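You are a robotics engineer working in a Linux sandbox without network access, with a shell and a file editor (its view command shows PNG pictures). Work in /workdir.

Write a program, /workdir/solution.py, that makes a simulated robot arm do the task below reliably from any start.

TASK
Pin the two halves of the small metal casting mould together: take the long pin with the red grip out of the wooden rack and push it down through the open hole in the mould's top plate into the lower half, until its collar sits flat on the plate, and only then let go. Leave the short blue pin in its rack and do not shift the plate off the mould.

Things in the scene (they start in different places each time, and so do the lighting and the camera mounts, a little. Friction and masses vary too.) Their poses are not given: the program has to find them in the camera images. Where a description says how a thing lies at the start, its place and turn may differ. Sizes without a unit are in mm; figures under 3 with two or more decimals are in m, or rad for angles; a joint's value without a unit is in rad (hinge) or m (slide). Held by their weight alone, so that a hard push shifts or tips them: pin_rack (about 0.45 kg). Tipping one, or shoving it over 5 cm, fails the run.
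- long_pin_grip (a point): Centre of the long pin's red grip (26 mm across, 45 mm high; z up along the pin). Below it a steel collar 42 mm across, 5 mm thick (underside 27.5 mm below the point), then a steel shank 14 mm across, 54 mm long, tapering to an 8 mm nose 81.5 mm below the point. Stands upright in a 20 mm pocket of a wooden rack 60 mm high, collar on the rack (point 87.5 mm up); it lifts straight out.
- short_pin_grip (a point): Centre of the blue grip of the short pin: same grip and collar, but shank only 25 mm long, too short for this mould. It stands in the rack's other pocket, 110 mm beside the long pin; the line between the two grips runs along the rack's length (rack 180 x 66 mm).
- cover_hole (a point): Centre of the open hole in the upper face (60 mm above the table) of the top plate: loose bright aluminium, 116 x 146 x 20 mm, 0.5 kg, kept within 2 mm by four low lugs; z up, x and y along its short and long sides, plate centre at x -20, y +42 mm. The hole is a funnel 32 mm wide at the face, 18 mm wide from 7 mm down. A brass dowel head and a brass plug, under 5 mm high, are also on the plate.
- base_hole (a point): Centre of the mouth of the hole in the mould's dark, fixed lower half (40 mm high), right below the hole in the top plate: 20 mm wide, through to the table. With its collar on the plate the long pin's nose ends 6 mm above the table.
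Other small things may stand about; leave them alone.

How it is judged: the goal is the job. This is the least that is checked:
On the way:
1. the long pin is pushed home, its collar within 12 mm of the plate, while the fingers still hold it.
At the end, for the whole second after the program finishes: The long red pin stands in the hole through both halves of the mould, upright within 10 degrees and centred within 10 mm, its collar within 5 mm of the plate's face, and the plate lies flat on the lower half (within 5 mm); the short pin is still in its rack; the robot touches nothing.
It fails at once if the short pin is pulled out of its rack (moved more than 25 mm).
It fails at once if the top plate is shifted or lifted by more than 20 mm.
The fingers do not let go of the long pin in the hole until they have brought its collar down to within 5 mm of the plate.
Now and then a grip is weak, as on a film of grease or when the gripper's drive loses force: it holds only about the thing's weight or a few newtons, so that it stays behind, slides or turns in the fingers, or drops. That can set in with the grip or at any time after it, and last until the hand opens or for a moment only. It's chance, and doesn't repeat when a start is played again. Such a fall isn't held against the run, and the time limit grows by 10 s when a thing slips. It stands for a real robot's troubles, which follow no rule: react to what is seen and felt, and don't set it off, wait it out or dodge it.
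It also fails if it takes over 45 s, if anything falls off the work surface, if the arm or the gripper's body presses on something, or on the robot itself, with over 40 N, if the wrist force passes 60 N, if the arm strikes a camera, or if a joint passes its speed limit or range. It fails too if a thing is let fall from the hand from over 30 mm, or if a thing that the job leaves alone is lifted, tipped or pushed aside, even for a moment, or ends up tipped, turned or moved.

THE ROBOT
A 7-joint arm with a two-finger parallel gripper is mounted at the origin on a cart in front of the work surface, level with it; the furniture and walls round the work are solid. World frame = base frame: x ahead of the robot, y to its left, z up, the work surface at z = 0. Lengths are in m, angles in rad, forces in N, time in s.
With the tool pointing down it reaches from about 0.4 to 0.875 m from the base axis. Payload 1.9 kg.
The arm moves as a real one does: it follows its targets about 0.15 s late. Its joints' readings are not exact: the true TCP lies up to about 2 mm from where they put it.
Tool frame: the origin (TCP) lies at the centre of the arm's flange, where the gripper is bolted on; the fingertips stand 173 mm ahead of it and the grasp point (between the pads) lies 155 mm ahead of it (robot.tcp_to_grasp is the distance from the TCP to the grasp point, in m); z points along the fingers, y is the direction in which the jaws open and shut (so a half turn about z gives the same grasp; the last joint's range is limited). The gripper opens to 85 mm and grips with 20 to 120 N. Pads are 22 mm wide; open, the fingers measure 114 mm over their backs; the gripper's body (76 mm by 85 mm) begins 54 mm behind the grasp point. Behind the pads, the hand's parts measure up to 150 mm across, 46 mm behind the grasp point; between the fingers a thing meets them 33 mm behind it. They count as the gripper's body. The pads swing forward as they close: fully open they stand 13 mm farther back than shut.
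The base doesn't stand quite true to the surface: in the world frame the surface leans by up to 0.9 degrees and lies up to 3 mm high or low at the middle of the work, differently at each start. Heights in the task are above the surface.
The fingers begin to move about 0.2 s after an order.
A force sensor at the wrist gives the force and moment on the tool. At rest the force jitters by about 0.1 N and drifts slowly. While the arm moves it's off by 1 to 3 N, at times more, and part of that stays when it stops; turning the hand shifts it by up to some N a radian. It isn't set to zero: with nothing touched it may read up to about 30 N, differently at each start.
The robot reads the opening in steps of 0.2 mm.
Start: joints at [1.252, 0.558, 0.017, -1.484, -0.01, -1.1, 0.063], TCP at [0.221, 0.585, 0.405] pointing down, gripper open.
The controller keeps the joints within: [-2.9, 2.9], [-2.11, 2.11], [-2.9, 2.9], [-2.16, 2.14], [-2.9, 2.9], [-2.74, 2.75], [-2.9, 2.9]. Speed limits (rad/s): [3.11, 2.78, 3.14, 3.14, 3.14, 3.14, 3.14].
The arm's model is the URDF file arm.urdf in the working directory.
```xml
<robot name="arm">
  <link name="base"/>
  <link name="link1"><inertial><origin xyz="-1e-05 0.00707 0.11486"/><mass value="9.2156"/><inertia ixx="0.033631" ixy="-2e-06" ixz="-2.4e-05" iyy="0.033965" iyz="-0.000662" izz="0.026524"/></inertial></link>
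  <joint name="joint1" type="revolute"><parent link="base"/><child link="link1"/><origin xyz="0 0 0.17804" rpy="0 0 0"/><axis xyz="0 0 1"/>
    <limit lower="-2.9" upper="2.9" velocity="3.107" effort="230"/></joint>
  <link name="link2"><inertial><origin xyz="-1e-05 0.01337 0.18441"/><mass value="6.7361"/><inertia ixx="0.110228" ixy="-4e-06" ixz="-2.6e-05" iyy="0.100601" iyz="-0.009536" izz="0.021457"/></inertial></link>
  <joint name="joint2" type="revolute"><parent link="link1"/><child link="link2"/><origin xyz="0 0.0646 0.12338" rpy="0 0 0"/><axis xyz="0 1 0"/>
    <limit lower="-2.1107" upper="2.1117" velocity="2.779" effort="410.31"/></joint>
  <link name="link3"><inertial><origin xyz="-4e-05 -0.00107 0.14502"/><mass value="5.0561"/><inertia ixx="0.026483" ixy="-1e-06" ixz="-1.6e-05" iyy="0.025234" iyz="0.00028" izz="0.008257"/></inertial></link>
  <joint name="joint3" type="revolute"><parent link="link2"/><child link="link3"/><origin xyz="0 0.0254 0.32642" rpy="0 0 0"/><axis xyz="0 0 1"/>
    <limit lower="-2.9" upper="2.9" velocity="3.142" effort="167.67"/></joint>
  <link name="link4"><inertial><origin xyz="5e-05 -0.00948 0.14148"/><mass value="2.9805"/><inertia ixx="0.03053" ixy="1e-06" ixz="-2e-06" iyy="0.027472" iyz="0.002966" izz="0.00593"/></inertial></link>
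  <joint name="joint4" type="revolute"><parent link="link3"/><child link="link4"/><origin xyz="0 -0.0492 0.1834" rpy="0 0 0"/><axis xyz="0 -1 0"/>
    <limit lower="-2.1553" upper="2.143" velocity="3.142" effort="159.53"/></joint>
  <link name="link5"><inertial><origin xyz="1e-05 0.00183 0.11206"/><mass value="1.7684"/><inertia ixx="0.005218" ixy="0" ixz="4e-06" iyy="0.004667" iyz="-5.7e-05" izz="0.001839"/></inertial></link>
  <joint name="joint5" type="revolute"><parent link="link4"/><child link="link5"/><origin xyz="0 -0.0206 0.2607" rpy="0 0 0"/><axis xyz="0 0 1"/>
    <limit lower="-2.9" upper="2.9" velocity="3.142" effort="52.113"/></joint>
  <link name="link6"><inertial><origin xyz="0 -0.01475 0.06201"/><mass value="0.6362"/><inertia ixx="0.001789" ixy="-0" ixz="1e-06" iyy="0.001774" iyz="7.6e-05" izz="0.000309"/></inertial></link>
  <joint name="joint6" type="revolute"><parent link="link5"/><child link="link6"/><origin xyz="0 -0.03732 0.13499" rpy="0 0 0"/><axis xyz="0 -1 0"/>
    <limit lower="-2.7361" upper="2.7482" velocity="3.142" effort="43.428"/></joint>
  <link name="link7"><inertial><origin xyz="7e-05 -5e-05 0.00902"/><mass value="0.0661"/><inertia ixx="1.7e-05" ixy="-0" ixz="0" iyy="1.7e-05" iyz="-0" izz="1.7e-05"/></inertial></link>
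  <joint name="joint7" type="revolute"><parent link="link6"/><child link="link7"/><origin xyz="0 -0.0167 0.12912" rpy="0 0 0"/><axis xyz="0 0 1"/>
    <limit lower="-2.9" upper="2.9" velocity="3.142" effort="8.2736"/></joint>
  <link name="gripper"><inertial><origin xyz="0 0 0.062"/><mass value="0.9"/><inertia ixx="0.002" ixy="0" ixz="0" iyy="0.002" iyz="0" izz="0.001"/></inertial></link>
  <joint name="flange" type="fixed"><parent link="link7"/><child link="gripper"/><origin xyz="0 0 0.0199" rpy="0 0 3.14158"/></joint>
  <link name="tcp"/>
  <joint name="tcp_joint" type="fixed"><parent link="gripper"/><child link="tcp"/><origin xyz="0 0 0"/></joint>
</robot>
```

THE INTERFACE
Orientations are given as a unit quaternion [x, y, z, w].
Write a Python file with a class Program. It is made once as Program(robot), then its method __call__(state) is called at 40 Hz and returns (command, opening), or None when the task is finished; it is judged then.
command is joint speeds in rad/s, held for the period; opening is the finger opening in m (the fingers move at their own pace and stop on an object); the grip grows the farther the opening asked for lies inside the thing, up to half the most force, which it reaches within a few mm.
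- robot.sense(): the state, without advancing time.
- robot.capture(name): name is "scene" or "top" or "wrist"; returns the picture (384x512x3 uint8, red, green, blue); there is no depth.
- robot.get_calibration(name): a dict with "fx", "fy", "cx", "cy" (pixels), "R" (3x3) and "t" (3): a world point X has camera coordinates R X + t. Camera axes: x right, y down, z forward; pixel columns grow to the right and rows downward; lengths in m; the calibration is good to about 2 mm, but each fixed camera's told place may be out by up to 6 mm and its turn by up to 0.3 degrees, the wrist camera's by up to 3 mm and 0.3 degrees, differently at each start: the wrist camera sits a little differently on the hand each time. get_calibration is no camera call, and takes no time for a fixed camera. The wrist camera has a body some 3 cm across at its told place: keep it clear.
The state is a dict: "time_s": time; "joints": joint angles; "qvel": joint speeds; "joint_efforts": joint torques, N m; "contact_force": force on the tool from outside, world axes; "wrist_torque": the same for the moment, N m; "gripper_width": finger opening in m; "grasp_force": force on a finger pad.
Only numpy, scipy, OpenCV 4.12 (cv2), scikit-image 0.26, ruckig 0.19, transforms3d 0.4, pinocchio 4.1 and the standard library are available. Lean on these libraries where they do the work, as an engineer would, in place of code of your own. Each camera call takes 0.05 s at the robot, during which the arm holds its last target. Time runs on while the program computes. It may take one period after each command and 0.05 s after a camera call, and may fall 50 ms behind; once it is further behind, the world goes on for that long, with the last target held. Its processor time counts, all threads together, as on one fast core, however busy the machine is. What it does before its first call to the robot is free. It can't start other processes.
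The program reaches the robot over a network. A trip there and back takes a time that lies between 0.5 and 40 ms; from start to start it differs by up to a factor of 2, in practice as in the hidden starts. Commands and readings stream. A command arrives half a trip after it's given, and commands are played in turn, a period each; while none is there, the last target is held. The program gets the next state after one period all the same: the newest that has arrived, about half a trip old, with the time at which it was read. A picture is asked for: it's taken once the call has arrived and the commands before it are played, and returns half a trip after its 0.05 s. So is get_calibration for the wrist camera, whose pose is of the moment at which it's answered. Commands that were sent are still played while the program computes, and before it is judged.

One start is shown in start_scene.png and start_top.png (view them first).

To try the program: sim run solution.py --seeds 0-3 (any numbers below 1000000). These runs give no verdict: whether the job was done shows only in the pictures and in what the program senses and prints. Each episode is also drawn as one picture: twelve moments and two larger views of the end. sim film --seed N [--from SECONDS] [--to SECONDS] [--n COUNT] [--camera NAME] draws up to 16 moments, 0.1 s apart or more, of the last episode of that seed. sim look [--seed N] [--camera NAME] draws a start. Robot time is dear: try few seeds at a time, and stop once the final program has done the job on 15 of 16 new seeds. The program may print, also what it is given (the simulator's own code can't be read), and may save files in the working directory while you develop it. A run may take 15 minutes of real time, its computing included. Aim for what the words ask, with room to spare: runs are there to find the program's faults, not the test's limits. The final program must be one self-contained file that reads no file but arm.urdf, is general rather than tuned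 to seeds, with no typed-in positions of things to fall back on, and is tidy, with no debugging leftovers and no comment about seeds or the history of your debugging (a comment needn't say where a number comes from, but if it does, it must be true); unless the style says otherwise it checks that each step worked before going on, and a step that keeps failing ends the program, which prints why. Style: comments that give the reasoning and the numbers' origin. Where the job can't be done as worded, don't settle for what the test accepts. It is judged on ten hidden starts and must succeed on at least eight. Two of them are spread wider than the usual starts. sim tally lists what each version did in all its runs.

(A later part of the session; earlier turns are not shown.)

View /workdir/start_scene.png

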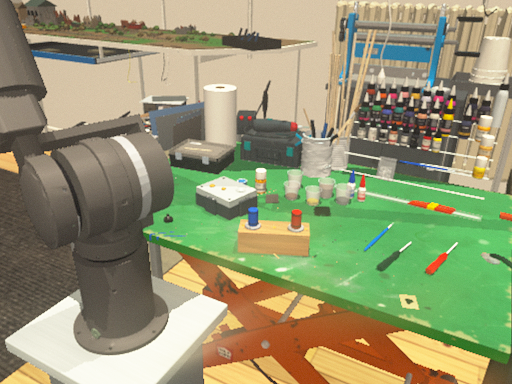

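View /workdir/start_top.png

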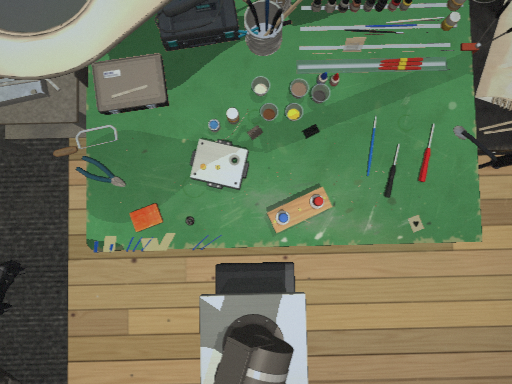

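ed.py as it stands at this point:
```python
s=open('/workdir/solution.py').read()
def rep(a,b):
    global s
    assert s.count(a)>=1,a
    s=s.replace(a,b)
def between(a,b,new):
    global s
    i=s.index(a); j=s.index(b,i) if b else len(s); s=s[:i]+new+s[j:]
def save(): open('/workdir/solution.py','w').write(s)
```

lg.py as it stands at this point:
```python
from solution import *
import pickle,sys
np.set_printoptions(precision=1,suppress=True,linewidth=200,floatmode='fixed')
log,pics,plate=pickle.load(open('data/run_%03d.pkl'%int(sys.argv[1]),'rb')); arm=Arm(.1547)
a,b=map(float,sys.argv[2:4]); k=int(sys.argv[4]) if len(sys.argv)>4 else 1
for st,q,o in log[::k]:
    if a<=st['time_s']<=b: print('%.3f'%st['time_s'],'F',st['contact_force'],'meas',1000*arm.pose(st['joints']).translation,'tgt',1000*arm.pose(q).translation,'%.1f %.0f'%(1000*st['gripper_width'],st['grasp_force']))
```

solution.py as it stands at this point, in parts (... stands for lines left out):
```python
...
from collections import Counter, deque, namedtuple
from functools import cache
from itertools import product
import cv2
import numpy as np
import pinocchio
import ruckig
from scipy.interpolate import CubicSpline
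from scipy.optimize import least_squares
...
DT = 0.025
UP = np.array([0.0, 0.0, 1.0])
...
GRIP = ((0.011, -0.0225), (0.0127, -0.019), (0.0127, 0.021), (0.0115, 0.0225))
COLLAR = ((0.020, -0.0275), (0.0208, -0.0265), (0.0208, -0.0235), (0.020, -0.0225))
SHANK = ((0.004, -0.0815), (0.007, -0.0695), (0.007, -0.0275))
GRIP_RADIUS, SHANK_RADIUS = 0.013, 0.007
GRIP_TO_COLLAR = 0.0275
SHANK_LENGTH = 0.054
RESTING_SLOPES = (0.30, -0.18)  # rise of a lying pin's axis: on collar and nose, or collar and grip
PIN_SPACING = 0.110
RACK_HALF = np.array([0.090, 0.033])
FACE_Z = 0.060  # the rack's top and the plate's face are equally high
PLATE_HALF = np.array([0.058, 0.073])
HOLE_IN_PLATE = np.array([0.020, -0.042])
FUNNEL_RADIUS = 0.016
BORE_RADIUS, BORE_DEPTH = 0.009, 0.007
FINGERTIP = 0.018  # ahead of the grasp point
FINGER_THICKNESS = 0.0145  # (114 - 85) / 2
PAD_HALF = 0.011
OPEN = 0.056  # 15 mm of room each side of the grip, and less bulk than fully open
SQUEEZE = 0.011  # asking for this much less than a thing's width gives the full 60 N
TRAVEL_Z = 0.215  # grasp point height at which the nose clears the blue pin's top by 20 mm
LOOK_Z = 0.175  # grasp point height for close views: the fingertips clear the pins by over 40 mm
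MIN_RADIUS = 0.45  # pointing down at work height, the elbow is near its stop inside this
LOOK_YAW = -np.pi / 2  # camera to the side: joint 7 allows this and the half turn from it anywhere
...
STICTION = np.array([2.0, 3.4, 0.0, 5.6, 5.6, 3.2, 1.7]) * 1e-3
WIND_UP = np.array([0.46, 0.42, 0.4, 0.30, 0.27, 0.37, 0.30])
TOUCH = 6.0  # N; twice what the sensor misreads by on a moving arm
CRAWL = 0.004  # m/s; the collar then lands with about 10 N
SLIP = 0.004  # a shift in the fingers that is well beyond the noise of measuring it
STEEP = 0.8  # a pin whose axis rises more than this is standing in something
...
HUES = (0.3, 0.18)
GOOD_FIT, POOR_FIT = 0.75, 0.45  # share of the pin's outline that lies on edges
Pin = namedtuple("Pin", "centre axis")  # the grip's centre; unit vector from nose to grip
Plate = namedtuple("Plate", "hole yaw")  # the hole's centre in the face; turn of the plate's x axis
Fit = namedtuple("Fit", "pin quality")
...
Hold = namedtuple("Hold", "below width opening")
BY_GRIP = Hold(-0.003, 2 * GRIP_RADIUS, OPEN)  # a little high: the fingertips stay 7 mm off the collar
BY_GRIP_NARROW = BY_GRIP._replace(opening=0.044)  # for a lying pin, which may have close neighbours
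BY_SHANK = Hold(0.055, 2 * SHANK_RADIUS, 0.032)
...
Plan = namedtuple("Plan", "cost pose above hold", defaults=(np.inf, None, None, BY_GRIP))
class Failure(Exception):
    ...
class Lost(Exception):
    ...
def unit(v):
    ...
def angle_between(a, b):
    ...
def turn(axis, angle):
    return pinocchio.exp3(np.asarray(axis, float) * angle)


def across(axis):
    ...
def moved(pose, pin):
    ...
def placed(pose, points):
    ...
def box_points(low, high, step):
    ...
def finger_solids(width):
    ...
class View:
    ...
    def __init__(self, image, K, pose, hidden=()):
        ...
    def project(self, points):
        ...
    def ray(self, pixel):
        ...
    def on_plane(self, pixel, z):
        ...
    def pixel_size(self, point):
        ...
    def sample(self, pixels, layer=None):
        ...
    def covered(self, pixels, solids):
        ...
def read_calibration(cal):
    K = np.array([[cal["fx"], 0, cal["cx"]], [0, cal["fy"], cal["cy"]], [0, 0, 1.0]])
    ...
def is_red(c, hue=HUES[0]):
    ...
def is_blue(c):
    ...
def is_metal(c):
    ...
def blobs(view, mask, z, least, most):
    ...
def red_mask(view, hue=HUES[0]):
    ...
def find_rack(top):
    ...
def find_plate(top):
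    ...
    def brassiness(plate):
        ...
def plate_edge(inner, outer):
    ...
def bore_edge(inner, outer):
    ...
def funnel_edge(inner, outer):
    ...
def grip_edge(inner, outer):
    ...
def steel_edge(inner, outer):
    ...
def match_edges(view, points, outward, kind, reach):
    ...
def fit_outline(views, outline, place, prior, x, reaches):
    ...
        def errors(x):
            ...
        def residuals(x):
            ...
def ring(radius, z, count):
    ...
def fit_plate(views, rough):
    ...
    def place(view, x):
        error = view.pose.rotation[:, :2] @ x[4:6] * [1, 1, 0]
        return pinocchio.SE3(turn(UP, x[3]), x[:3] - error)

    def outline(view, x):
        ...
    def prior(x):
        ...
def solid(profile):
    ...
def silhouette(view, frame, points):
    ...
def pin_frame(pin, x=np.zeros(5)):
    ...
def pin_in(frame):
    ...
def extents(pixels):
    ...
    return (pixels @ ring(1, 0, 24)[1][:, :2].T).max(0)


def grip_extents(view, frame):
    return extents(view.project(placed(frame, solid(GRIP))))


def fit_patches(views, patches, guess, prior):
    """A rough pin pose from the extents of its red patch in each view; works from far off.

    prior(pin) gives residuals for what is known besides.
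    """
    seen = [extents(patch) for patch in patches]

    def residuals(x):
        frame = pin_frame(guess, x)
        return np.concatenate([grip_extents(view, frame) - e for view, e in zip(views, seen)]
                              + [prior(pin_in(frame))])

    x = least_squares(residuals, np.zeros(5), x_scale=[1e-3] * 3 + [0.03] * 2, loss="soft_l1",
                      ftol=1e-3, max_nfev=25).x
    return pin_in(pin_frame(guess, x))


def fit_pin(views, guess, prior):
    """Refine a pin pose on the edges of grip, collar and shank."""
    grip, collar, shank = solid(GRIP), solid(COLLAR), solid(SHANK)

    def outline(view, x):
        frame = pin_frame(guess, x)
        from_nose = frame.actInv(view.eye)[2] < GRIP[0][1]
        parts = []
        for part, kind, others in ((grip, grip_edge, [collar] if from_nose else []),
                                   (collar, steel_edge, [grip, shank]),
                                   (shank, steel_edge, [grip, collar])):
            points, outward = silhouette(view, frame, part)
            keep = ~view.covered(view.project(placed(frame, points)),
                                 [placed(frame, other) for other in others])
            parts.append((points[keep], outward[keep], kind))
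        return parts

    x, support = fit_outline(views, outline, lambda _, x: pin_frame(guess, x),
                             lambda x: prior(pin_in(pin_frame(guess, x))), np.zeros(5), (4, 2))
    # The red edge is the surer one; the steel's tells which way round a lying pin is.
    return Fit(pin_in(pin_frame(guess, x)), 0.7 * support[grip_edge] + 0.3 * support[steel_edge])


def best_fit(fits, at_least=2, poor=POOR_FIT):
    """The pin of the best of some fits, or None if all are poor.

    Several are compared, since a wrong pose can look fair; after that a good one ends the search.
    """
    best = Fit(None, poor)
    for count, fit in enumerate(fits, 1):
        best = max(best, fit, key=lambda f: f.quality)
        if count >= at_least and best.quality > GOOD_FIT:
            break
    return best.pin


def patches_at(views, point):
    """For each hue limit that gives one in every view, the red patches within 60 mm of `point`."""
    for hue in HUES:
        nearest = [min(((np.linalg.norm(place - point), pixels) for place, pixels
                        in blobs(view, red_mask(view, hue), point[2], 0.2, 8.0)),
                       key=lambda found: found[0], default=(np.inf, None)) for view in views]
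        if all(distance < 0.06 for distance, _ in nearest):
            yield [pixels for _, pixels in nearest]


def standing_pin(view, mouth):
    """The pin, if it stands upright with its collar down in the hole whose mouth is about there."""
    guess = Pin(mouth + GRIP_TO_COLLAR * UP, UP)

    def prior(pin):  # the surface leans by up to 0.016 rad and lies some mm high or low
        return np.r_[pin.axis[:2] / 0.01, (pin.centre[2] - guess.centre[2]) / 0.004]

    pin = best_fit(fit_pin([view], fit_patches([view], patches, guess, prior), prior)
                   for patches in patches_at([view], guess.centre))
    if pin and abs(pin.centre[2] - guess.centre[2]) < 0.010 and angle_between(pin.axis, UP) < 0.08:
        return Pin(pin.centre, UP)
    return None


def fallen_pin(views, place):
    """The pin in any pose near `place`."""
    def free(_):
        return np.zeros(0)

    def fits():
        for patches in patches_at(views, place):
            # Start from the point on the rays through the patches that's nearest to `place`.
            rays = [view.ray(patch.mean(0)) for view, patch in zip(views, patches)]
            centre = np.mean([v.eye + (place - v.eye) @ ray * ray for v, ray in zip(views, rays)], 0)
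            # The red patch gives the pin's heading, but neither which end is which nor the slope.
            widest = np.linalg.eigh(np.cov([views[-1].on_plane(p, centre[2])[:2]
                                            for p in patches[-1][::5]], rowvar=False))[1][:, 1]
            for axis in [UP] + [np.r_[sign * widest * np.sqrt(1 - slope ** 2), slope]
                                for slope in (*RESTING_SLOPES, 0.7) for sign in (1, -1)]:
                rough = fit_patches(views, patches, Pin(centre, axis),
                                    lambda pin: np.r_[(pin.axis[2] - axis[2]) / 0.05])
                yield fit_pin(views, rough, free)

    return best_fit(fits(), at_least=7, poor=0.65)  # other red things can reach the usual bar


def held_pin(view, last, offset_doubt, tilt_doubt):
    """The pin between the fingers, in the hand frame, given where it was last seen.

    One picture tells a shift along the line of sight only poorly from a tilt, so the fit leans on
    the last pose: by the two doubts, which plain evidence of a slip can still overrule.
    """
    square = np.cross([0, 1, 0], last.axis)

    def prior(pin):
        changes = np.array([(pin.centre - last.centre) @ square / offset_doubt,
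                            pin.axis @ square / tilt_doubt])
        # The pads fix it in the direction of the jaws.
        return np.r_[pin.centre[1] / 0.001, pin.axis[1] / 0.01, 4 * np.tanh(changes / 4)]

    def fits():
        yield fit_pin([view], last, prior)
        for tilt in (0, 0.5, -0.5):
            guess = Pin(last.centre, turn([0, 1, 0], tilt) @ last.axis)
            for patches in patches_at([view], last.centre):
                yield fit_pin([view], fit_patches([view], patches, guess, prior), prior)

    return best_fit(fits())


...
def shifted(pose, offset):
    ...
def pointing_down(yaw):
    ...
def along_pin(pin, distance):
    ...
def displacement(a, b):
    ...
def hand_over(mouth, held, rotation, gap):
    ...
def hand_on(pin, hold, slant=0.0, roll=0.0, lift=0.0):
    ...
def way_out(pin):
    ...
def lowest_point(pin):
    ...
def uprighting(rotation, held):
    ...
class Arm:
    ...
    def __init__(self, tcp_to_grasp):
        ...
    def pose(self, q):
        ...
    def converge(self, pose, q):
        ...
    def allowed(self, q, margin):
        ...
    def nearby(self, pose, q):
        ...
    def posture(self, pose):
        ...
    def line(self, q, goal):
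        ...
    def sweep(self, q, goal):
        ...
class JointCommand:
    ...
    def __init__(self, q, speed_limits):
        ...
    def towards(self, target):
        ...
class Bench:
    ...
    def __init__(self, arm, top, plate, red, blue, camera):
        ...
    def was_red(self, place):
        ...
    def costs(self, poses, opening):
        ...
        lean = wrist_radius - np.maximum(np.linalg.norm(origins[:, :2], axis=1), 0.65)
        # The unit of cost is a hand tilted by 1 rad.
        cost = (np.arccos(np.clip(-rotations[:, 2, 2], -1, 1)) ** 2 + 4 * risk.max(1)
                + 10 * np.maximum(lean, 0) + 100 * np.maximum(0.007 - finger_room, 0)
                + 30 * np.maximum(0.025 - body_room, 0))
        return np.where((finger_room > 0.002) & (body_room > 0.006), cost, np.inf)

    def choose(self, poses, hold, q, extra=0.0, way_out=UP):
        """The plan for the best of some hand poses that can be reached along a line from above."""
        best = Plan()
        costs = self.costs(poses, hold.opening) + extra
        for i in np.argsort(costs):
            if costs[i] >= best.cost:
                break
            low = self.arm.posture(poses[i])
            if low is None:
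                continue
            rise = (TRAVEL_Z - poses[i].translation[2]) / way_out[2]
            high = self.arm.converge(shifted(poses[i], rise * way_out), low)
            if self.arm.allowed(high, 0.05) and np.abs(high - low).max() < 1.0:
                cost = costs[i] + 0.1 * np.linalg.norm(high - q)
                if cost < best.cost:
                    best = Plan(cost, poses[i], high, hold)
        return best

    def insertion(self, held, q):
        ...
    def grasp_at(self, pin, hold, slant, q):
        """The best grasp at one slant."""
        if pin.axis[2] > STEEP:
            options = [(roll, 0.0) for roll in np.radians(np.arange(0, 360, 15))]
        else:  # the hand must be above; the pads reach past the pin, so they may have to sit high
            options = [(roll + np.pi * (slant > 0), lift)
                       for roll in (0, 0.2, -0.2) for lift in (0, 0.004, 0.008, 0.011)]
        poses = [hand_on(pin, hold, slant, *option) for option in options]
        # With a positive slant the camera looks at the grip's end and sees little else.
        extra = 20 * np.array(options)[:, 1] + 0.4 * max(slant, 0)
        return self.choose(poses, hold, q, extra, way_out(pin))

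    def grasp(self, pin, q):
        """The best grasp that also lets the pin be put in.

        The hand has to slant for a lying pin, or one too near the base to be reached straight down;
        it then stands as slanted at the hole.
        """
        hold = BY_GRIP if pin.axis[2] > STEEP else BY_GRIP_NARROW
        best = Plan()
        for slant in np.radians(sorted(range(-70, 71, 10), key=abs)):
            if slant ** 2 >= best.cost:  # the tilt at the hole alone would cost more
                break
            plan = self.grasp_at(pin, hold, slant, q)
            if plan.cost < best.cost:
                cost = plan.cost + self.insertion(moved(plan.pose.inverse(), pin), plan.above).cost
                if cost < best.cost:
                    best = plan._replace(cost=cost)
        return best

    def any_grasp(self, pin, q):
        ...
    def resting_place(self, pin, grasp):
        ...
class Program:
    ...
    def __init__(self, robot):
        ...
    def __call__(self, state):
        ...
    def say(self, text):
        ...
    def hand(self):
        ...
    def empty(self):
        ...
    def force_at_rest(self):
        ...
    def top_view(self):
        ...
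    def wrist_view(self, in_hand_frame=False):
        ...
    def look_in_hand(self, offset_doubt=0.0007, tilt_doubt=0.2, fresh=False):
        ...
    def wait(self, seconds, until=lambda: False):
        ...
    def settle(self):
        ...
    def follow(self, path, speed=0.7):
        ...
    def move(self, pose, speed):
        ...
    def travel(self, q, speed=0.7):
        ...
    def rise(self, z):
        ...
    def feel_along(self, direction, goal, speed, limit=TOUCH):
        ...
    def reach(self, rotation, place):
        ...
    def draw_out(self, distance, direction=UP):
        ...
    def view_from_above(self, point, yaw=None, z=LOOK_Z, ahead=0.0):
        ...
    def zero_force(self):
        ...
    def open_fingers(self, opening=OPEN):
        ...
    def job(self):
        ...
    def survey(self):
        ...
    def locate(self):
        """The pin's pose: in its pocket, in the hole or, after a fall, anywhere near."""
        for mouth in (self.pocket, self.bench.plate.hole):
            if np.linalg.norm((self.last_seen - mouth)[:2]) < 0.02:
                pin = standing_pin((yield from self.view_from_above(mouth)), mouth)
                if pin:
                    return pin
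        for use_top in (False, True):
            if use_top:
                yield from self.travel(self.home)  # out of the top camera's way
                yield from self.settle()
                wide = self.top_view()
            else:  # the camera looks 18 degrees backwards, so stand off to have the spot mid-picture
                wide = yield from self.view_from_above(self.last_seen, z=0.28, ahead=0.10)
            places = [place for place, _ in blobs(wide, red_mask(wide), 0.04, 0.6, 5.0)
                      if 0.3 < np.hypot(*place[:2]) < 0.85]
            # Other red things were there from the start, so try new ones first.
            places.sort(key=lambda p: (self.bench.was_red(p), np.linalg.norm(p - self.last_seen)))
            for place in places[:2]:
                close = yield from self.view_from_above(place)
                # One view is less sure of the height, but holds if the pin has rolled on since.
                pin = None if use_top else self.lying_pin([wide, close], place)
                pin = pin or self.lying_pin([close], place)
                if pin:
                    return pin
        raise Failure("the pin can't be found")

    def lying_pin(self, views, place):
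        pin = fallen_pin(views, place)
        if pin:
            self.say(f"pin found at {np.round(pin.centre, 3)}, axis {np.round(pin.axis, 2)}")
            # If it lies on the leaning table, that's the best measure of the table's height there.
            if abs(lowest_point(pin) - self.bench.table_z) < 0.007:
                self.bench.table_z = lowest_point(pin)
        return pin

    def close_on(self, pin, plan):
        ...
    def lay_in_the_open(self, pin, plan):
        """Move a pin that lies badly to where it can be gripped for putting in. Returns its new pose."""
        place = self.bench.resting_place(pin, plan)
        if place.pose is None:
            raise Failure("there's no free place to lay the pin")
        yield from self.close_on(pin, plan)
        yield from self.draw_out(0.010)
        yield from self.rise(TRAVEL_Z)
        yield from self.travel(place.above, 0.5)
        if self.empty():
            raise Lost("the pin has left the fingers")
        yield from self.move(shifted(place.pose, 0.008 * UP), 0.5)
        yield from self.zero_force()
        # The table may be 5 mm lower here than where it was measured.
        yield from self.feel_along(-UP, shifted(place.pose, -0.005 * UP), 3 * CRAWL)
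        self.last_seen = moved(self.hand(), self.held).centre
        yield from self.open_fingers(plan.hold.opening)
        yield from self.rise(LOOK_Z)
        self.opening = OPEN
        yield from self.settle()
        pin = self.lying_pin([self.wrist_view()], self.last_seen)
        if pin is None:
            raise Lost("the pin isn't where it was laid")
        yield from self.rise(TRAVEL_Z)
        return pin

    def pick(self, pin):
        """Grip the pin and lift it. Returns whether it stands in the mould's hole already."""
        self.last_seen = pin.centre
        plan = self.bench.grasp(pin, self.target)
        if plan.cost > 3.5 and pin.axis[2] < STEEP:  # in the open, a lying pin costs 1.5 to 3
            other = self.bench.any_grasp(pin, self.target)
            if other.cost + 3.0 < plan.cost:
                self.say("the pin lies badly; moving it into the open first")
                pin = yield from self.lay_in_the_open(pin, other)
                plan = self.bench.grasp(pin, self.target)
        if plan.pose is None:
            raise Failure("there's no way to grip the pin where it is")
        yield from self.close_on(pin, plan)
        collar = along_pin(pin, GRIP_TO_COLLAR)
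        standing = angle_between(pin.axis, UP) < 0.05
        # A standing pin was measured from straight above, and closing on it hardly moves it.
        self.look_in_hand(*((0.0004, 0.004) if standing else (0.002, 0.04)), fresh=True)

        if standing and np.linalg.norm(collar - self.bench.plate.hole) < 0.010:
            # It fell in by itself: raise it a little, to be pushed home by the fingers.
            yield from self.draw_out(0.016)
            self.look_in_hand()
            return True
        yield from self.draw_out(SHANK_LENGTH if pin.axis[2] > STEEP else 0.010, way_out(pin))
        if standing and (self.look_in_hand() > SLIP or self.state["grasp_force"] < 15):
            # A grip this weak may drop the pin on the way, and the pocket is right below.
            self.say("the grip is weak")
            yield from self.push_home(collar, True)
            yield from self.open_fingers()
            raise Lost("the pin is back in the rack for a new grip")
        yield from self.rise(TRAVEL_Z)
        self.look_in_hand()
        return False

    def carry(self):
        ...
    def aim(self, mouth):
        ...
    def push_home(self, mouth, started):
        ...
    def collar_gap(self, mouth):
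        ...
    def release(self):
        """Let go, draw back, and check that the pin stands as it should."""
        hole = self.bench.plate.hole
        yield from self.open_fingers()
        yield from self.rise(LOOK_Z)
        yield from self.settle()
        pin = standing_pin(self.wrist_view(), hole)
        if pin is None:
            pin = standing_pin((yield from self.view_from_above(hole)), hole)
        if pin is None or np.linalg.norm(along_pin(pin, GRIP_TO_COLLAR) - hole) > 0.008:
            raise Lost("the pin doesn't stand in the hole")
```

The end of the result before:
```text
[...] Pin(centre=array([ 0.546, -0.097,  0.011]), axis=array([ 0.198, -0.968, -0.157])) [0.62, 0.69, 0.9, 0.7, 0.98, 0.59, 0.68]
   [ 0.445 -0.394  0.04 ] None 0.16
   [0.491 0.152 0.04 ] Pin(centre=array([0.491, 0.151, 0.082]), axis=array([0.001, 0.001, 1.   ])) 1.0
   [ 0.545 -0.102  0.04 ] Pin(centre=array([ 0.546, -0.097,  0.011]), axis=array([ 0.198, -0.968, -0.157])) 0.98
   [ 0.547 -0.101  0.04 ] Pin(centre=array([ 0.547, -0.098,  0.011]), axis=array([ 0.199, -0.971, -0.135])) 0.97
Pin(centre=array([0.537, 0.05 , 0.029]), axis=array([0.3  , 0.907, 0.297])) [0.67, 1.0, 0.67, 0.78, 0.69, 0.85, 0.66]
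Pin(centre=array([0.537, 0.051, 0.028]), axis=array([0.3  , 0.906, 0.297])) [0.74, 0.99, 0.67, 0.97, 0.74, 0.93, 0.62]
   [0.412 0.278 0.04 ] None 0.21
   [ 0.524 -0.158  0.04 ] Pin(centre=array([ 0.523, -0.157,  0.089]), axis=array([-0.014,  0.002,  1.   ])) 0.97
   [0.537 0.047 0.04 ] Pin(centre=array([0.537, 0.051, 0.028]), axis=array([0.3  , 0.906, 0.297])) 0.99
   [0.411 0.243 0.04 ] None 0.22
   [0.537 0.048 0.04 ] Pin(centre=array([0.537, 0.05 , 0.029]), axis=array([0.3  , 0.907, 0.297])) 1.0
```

```bash
cd /workdir; python - <<'E'
from ed import *
between("def fit_patches(","def fit_pin(",'''def fit_patch(view, patch, guess, prior):
    """A rough pin pose from the extents of its red patch; works from far off.

    prior(pin) gives residuals for what is known besides.
    """
    seen = extents(patch)

    def residuals(x):
        frame = pin_frame(guess, x)
        return np.r_[grip_extents(view, frame) - seen, prior(pin_in(frame))]

    x = least_squares(residuals, np.zeros(5), x_scale=[1e-3] * 3 + [0.03] * 2, loss="soft_l1",
                      ftol=1e-3, max_nfev=25).x
    return pin_in(pin_frame(guess, x))


''')
rep("def fit_pin(views, guess","def fit_pin(view, guess"); rep("fit_outline(views, outline, lambda _","fit_outline([view], outline, lambda _")
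rep("def best_fit(fits, at_least=2, poor=POOR_FIT):","def best_fit(fits, at_least=2):"); rep("Fit(None, poor)","Fit(None, POOR_FIT)")
between("def patches_at","def standing_pin",'''def patches_at(view, point):
    """For each hue limit, the pixels of the red patch nearest to `point`, if within 60 mm."""
    for hue in HUES:
        found = [(np.linalg.norm(place - point), pixels)
                 for place, pixels in blobs(view, red_mask(view, hue), point[2], 0.2, 8.0)]
        distance, pixels = min(found, key=lambda f: f[0], default=(np.inf, None))
        if distance < 0.06:
            yield pixels


''')
between("def fallen_pin","def held_pin",'''def fallen_pin(view, place):
    """The pin in any pose near `place`."""
    def fits():
        for patch in patches_at(view, place):
            spots = np.array([view.on_plane(pixel, place[2]) for pixel in patch[::5]])
            # The red patch gives the pin's heading, but neither which end is which nor the slope.
            heading = np.linalg.eigh(np.cov(spots[:, :2].T))[1][:, 1]
            for axis in [UP] + [np.r_[sign * heading * np.sqrt(1 - slope ** 2), slope]
                                for slope in (*RESTING_SLOPES, 0.7) for sign in (1, -1)]:
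                rough = fit_patch(view, patch, Pin(spots.mean(0), axis),
                                  lambda pin: [(pin.axis[2] - axis[2]) / 0.05])
                yield fit_pin(view, rough, lambda pin: [])

    return best_fit(fits(), at_least=7)


''')
rep("fit_pin([view], fit_patches([view], patches,","fit_pin(view, fit_patch(view, patch,"); rep("for patches in patches_at([view],","for patch in patches_at(view,"); rep("fit_pin([view],","fit_pin(view,")
between("                close = yield from","                if pin:\n                    return pin\n        raise",'''                pin = self.lying_pin((yield from self.view_from_above(place)), place)
''')
rep("def lying_pin(self, views, place):\n        pin = fallen_pin(views,","def lying_pin(self, view, place):\n        pin = fallen_pin(view,")
rep("self.lying_pin([self.wrist_view()],","self.lying_pin(self.wrist_view(),")
save()
E
python t4.py | tail -1; (cat solution.py dbg_tail.py; echo "DROP_DELAY=0.25; VERBOSE=True"; cat drop_tail.py) > drop.py; sim run drop.py --seeds 11 | grep -v "d=0.0 q=\[0.[789]"
```

```text
[0.5 0.9 1.3 2. ]
seed 11: ran (29.51 s, 1.43 s of it while the program computed)
  peaks (forces smoothed over 0.04 s; joint_speed as a share of its limit): {'wrist_N': 13.55, 'joint_speed': 0.73}
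  printed:
      2.6 s        follow 2.65s dq [-1.87  0.02 -0.02 -0.19  0.01  0.21 -2.25]
      5.0 s        follow 1.90s dq [ 0.23 -0.18 -0.   -0.34 -0.    0.15  3.37]
      5.5 s  hole at [ 0.4446 -0.2872  0.0576]
      6.8 s        follow 1.28s dq [ 0.92  0.09 -0.    0.16 -0.   -0.07  0.92]
      7.2 s     pick [0.4908 0.1511 0.0829] q=[1.0, 1.0]
      7.2 s     grasp cost 0.15 tilt 0 held [0. 0. 3.] [ 0.  0. -1.] w 0.026
      7.9 s        follow 0.65s dq [-0.16 -0.01 -0.   -0.02 -0.    0.01  0.1 ]
      8.4 s        follow 0.53s dq [-0.    0.08  0.   -0.04  0.    0.13 -0.  ]
      9.7 s        feel 1.00s False [ 0.1707 -0.0539 -0.0528]
     10.3 s     in hand [0.6532 0.3145 3.7855] [-0.0022  0.0011 -1.    ] d=0.5 q=[0.88, 0.88] w=24.8 f=59
     11.5 s        feel 1.20s False [ 0.1797 -0.1599 -1.6318]
     12.1 s        follow 0.60s dq [ 0.   -0.11  0.    0.07 -0.   -0.18  0.  ]
     13.6 s        follow 1.40s dq [-0.87  0.03 -0.    0.04  0.   -0.02 -0.88]
     13.6 s     in hand failed q []
     13.6 s  the pin has left the fingers; starting again
     14.4 s        follow 0.80s dq [ 0.4  -0.12 -0.    0.   -0.   -0.13  0.4 ]
     15.4 s        follow 0.65s dq [ 0.13  0.2   0.   -0.01  0.    0.21  0.13]
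     15.8 s  pin found at [ 0.545 -0.105  0.011], axis [ 0.17 -0.98 -0.14]
     15.8 s     pick [ 0.545  -0.1047  0.0112] q=[0.29, 0.7, 0.88, 0.67, 0.97, 0.48, 0.6]
     15.8 s  the pin lies badly; moving it into the open first
     15.8 s     grasp cost 0.46 tilt 7 held [-52.0906   0.      18.0988] [-0.9659  0.      0.2588] w 0.014
     18.0 s        follow 2.27s dq [ 0.02 -0.07  0.   -0.02 -0.16 -0.04 -3.46]
     18.8 s        follow 0.80s dq [-0.    0.24  0.   -0.12 -0.09  0.36  0.12]
     20.0 s        feel 0.90s False [ 0.2924 -0.2279 -0.0008]
     20.7 s        feel 0.70s False [-0.1191 -0.0928 -0.0033]
     21.8 s        feel 0.57s False [-0.0042  0.1774 -1.5087]
     22.6 s        follow 0.85s dq [ 0.   -0.29  0.    0.13  0.12 -0.41 -0.15]
     23.2 s        follow 0.60s dq [ 0.12 -0.06  0.   -0.1  -0.    0.01  0.22]
     24.1 s        follow 0.85s dq [-0.    0.31  0.   -0.14 -0.15  0.44  0.18]
     25.9 s        feel 1.38s True [ 0.2278 -0.5382  0.0278]
     27.0 s        follow 0.77s dq [ 0.   -0.27  0.    0.1   0.14 -0.36 -0.17]
     27.3 s  pin found at [ 0.501 -0.069  0.002], axis [-0.08  0.65  0.75]
     28.2 s        follow 0.87s dq [ 0.   -0.06  0.    0.04  0.02 -0.1  -0.02]
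     28.2 s  giving up: there's no way to grip the pin where it is
    /workdir/data/run_016.pkl [0.29, 0.7, 0.88, 0.67, 0.97, 0.48, 0.6, 0.52, 0.55, 0.48, 0.49, 0.36, 0.51, 0.35, 0.5, 0.56, 0.42, 0.52, 0.35, 0.54, 0.47]
seed 11 drawn, picture: /workdir/pics/film_19_11.png
1 run
```

```bash
cd /workdir; python -c "
import pickle,cv2,numpy as np
log,pics,pl=pickle.load(open('data/run_016.pkl','rb'))
cv2.imwrite('m.png',np.hstack([p[0][...,::-1] for p in pics[-2:]]))"; python lg.py 16 24.4 26.4 3
```

View /workdir/m.png

```text
24.417 F [-5.9  4.4 -6.0] meas [494.8   5.3  31.9] tgt [493.7   3.9  30.7] 12.0 58
24.492 F [-6.2  4.4 -5.6] meas [494.8   4.8  31.9] tgt [493.7   3.9  30.7] 12.0 58
24.567 F [-6.2  4.1 -5.8] meas [494.8   4.4  31.9] tgt [493.7   3.9  29.8] 12.0 58
24.642 F [-6.6  4.1 -6.3] meas [495.0   4.2  31.9] tgt [493.7   3.9  28.9] 12.0 58
24.717 F [-6.7  3.7 -5.9] meas [495.2   4.1  31.6] tgt [493.7   3.9  28.0] 12.0 58
24.792 F [-6.4  3.7 -5.3] meas [495.1   4.1  30.6] tgt [493.7   3.9  27.1] 12.0 58
24.867 F [-6.6  3.5 -6.4] meas [494.8   4.0  29.2] tgt [493.7   3.9  26.2] 12.0 58
24.942 F [-6.1  3.9 -6.5] meas [494.5   4.0  27.9] tgt [493.7   3.9  25.3] 12.0 58
25.017 F [-6.0  3.7 -6.1] meas [494.4   4.0  26.8] tgt [493.7   3.9  24.4] 12.0 58
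25.092 F [-5.8  3.6 -6.5] meas [494.4   4.0  25.8] tgt [493.7   3.9  23.5] 12.0 58
25.167 F [-5.8  3.8 -6.2] meas [494.4   4.0  24.9] tgt [493.7   3.9  22.6] 12.0 58
25.242 F [-6.1  3.4 -5.6] meas [494.3   3.6  24.1] tgt [493.7   3.9  21.7] 12.0 58
25.317 F [-6.4  3.5 -6.1] meas [494.3   3.4  23.3] tgt [493.7   3.9  20.8] 12.0 58
25.392 F [-6.9  4.4 -0.7] meas [494.4   3.4  22.4] tgt [493.7   3.9  19.9] 12.0 59
25.467 F [-6.6  6.4  5.8] meas [494.6   3.4  21.8] tgt [493.7   3.9  23.4] 12.0 60
25.542 F [-6.9  4.1  3.5] meas [494.6   3.4  21.9] tgt [493.7   3.9  23.4] 12.0 59
25.617 F [-5.5  3.5 -2.9] meas [494.5   3.3  22.5] tgt [493.7   3.9  23.4] 12.0 59
25.692 F [-6.0  4.4 -5.5] meas [494.1   3.1  23.0] tgt [493.7   3.9  23.4] 12.0 58
25.767 F [-6.1  4.4 -5.7] meas [493.8   3.2  23.5] tgt [493.7   3.9  23.4] 12.0 58
25.842 F [-6.2  4.0 -5.7] meas [493.8   3.2  24.0] tgt [493.7   3.9  23.4] 12.0 58
25.917 F [-5.9  4.0 -5.8] meas [493.9   3.2  24.4] tgt [493.7   3.9  23.4] 12.0 58
25.992 F [-6.1  3.8 -5.8] meas [494.0   3.2  24.6] tgt [493.7   3.9  23.4] 12.0 58
26.067 F [-6.1  3.9 -5.7] meas [494.0   3.2  24.7] tgt [493.7   3.9  23.4] 12.0 58
26.142 F [-6.1  3.9 -4.1] meas [494.1   3.2  24.7] tgt [493.7   3.9  23.4] 21.6 0
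26.217 F [-6.1  3.8 -4.2] meas [494.1   3.2  24.7] tgt [493.7   3.9  23.4] 31.4 0
26.292 F [-6.1  3.8 -4.2] meas [494.1   3.2  24.7] tgt [493.7   3.9  25.4] 31.9 0
26.367 F [-6.1  3.6 -4.8] meas [493.6   3.1  25.1] tgt [493.7   3.9  33.9] 31.9 0
```

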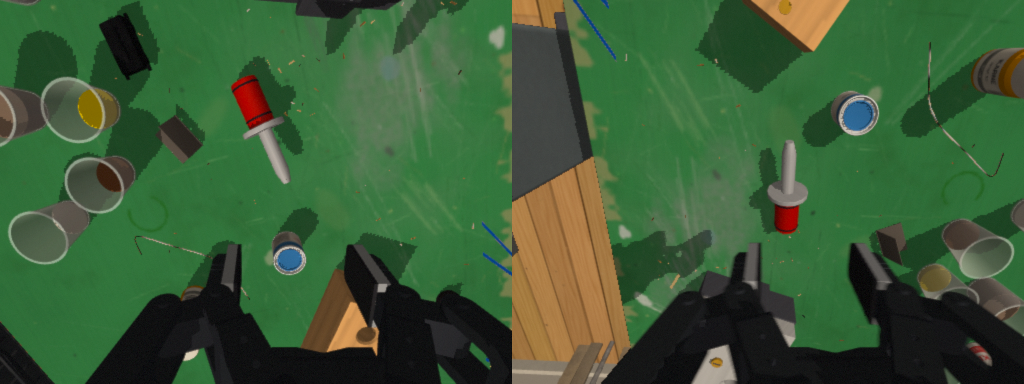

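```bash
cd /workdir; python - <<'E'
from ed import *
between("        yield from self.rise(LOOK_Z)\n        self.opening = OPEN","    def pick(self",'''        yield from self.rise(LOOK_Z)
        self.opening = OPEN
        pin = yield from self.inspect(self.last_seen)
        if pin is None:
            raise Lost("the pin isn't where it was laid")
        return pin

''')
rep("pin = self.lying_pin((yield from self.view_from_above(place)), place)","pin = yield from self.inspect(place)")
rep("def lying_pin(self, view, place):\n        pin = fallen_pin(view,",'def inspect(self, place):\n        """The pose of the pin that lies about at `place`, or None."""\n        pin = fallen_pin((yield from self.view_from_above(place)),')
rep("def best_fit(fits, at_least=2):","def best_fit(fits, at_least=2, poor=POOR_FIT):"); rep("Fit(None, POOR_FIT)","Fit(None, poor)")
rep("at_least=7)","at_least=7, poor=0.62)  # with nothing else known, ask for more")
rep('''        # With a positive slant the camera looks at the grip's end and sees little else.
        extra = 20 * np.array(options)[:, 1] + 0.4 * max(slant, 0)
        return self.choose(poses, hold, q, extra, way_out(pin))''','''        return self.choose(poses, hold, q, 20 * np.array(options)[:, 1], way_out(pin))''')
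rep('''                cost = plan.cost + self.insertion(moved(plan.pose.inverse(), pin), plan.above).cost
''','''                cost = plan.cost + self.insertion(moved(plan.pose.inverse(), pin), plan.above).cost
                cost += 0.5 * max(slant, 0)  # then the camera sees the grip's end and little else
''')
rep("extra=0.0, way_out=UP)","extra=0.0, out=UP)"); rep("/ way_out[2]\n            high = self.arm.converge(shifted(poses[i], rise * way_out)","/ out[2]\n            high = self.arm.converge(shifted(poses[i], rise * out)")
save()
E
(cat solution.py dbg_tail.py; echo "DROP_DELAY=0.25"; cat drop_tail.py) > drop.py; sim run drop.py --seeds 11-14 | grep -v "d=0.0 q=\[0.[789]"
```

```text
seed 11: ran (45.83 s, 1.86 s of it while the program computed)
  peaks (forces smoothed over 0.04 s; joint_speed as a share of its limit): {'wrist_N': 14.18, 'joint_speed': 0.73}
  printed:
      5.2 s  hole at [ 0.4447 -0.2872  0.0576]
      6.9 s     pick [0.4908 0.1512 0.0827] q=[1.0, 1.0]
      6.9 s     grasp cost 0.15 tilt 0 held [0. 0. 3.] [ 0.  0. -1.] w 0.026
     10.0 s     in hand [0.634  0.2911 3.7102] [-0.0023  0.0013 -1.    ] d=0.5 q=[0.88, 0.86] w=24.8 f=59
     13.4 s     in hand failed q []
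     13.4 s  the pin has left the fingers; starting again
     15.6 s  pin found at [ 0.542 -0.052  0.012], axis [ 0.22 -0.96 -0.16]
     15.6 s     pick [ 0.5422 -0.0516  0.0115] q=[0.31, 0.59, 0.9, 0.58, 0.99, 0.51, 0.65]
     15.6 s  the pin lies badly; moving it into the open first
     15.6 s     grasp cost 0.24 tilt 9 held [55.  0.  4.] [ 1. -0. -0.] w 0.014
     24.3 s        feel 1.32s True [-0.2705  0.2278 -0.2986]
     26.4 s  pin found at [ 0.498 -0.05   0.012], axis [ 0.07 -0.99 -0.13]
     26.4 s     grasp cost 2.58 tilt 38 held [-2.9019  0.     11.0263] [-0.866 -0.    -0.5  ] w 0.026
     32.1 s     in hand [-2.2948  0.3429 12.5683] [-0.8865 -0.0026 -0.4627] d=3.1 q=[0.93, 0.95] w=23.9 f=60
     39.0 s     in hand [-1.6261  0.4298 12.8631] [-0.9429  0.0133 -0.3329] d=11.6 q=[0.7, 0.71, 0.7, 0.68, 0.71, 0.68, 0.68] w=23.9 f=60
     42.8 s        feel 3.83s True [ 0.4735 -0.1607 -0.1516]
     42.9 s     in hand [-1.6261  0.4298 12.8631] [-0.9429  0.0133 -0.3329] d=0.0 q=[0.67, 0.66, 0.66, 0.66, 0.66, 0.64, 0.64] w=23.9 f=60
     42.9 s  collar down (felt; gap 0.5 mm)
     44.4 s  done: the pin stands in the mould with its collar on the plate
    /workdir/data/run_020.pkl [0.67, 0.66, 0.66, 0.66, 0.66, 0.64, 0.64, 0.76, 0.75]
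seed 12: ran (43.13 s, 1.64 s of it while the program computed)
  peaks (forces smoothed over 0.04 s; joint_speed as a share of its limit): {'wrist_N': 11.25, 'joint_speed': 0.73}
  printed:
      4.7 s  hole at [0.4817 0.0791 0.0621]
      6.1 s     pick [ 0.523  -0.1568  0.0893] q=[0.94, 0.94]
      6.1 s     grasp cost 0.10 tilt 0 held [0. 0. 3.] [ 0.  0. -1.] w 0.026
      9.2 s     in hand [0.0616 0.4661 1.1167] [ 0.0002  0.0022 -1.    ] d=2.7 q=[0.87, 0.83] w=24.8 f=59
     12.1 s     in hand failed q []
     12.1 s  the pin has left the fingers; starting again
     14.1 s  pin found at [0.621 0.056 0.015], axis [ 0.99 -0.1  -0.11]
     14.1 s     pick [0.6205 0.0558 0.015 ] q=[0.3, 0.73, 0.82, 0.64, 0.93, 0.48, 0.67]
     14.1 s  the pin lies badly; moving it into the open first
     14.1 s     grasp cost 0.73 tilt 13 held [55.  0.  8.] [ 1.  0. -0.] w 0.014
     23.7 s        feel 1.08s True [0.0223 0.0907 0.1124]
     25.9 s  pin found at [ 0.412 -0.283  0.017], axis [ 0.27 -0.95 -0.15]
     25.9 s     grasp cost 3.34 tilt 39 held [-2.9019 -0.     11.0263] [-0.866  0.    -0.5  ] w 0.026
     31.4 s     in hand [-1.9902  0.8211 10.4599] [-0.8755  0.0025 -0.4832] d=3.1 q=[0.9, 0.89] w=23.9 f=60
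     40.4 s        feel 2.14s True [0.4348 0.5157 6.0682]
     40.4 s  collar down (felt; gap -1.3 mm)
     41.8 s  done: the pin stands in the mould with its collar on the plate
    /workdir/data/run_019.pkl [0.75, 0.49, 0.84, 0.83]
seed 13: ran (16.31 s, 0.92 s of it while the program computed)
  peaks (forces smoothed over 0.04 s; joint_speed as a share of its limit): {'wrist_N': 23.23, 'joint_speed': 0.73}
  printed:
      4.7 s  hole at [0.5231 0.0799 0.0626]
      5.9 s     pick [ 0.4592 -0.0781  0.087 ] q=[0.98, 0.97]
      5.9 s     grasp cost 0.07 tilt 0 held [0. 0. 3.] [ 0.  0. -1.] w 0.026
      9.0 s     in hand [-0.2056  0.2297  1.1156] [-0.0005 -0.0034 -1.    ] d=2.6 q=[0.88, 0.86] w=24.8 f=59
     11.8 s     in hand failed q []
     11.8 s  the pin has left the fingers; starting again
     14.7 s  pin found at [0.537 0.007 0.013], axis [ 0.91  0.39 -0.15]
     14.7 s     pick [0.5372 0.0069 0.0126] q=[0.12, 0.05, 0.55, 0.55, 0.75, 0.54, 0.83, 0.52, 0.66]
     14.7 s  giving up: there's no way to grip the pin where it is
    /workdir/data/run_018.pkl [0.12, 0.05, 0.55, 0.55, 0.75, 0.54, 0.83, 0.52, 0.66]
seed 14: ran (15.73 s, 0.92 s of it while the program computed)
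  peaks (forces smoothed over 0.04 s; joint_speed as a share of its limit): {'wrist_N': 21.56, 'joint_speed': 0.73}
  printed:
      4.7 s  hole at [0.5876 0.117  0.0602]
      6.0 s     pick [ 0.4286 -0.1058  0.0866] q=[0.94, 0.84]
      6.0 s     grasp cost 0.20 tilt 10 held [0.5209 0.     2.9544] [-0.1736  0.     -0.9848] w 0.026
      9.1 s     in hand [0.3987 0.6914 2.277 ] [-0.1739  0.0033 -0.9848] d=1.5 q=[0.78, 0.8] w=24.8 f=59
     12.1 s     in hand failed q []
     12.1 s  the pin has left the fingers; starting again
     14.1 s  pin found at [0.624 0.058 0.013], axis [ 0.93  0.34 -0.14]
     14.1 s     pick [0.6237 0.0583 0.0127] q=[0.3, 0.56, 0.73, 0.63, 0.91, 0.51, 0.67]
     14.1 s  giving up: there's no way to grip the pin where it is
    /workdir/data/run_017.pkl [0.3, 0.56, 0.73, 0.63, 0.91, 0.51, 0.67]
seed 11 drawn, picture: /workdir/pics/film_23_11.png
seed 12 drawn, picture: /workdir/pics/film_23_12.png
seed 13 drawn, picture: /workdir/pics/film_23_13.png
seed 14 drawn, picture: /workdir/pics/film_23_14.png
4 run
```

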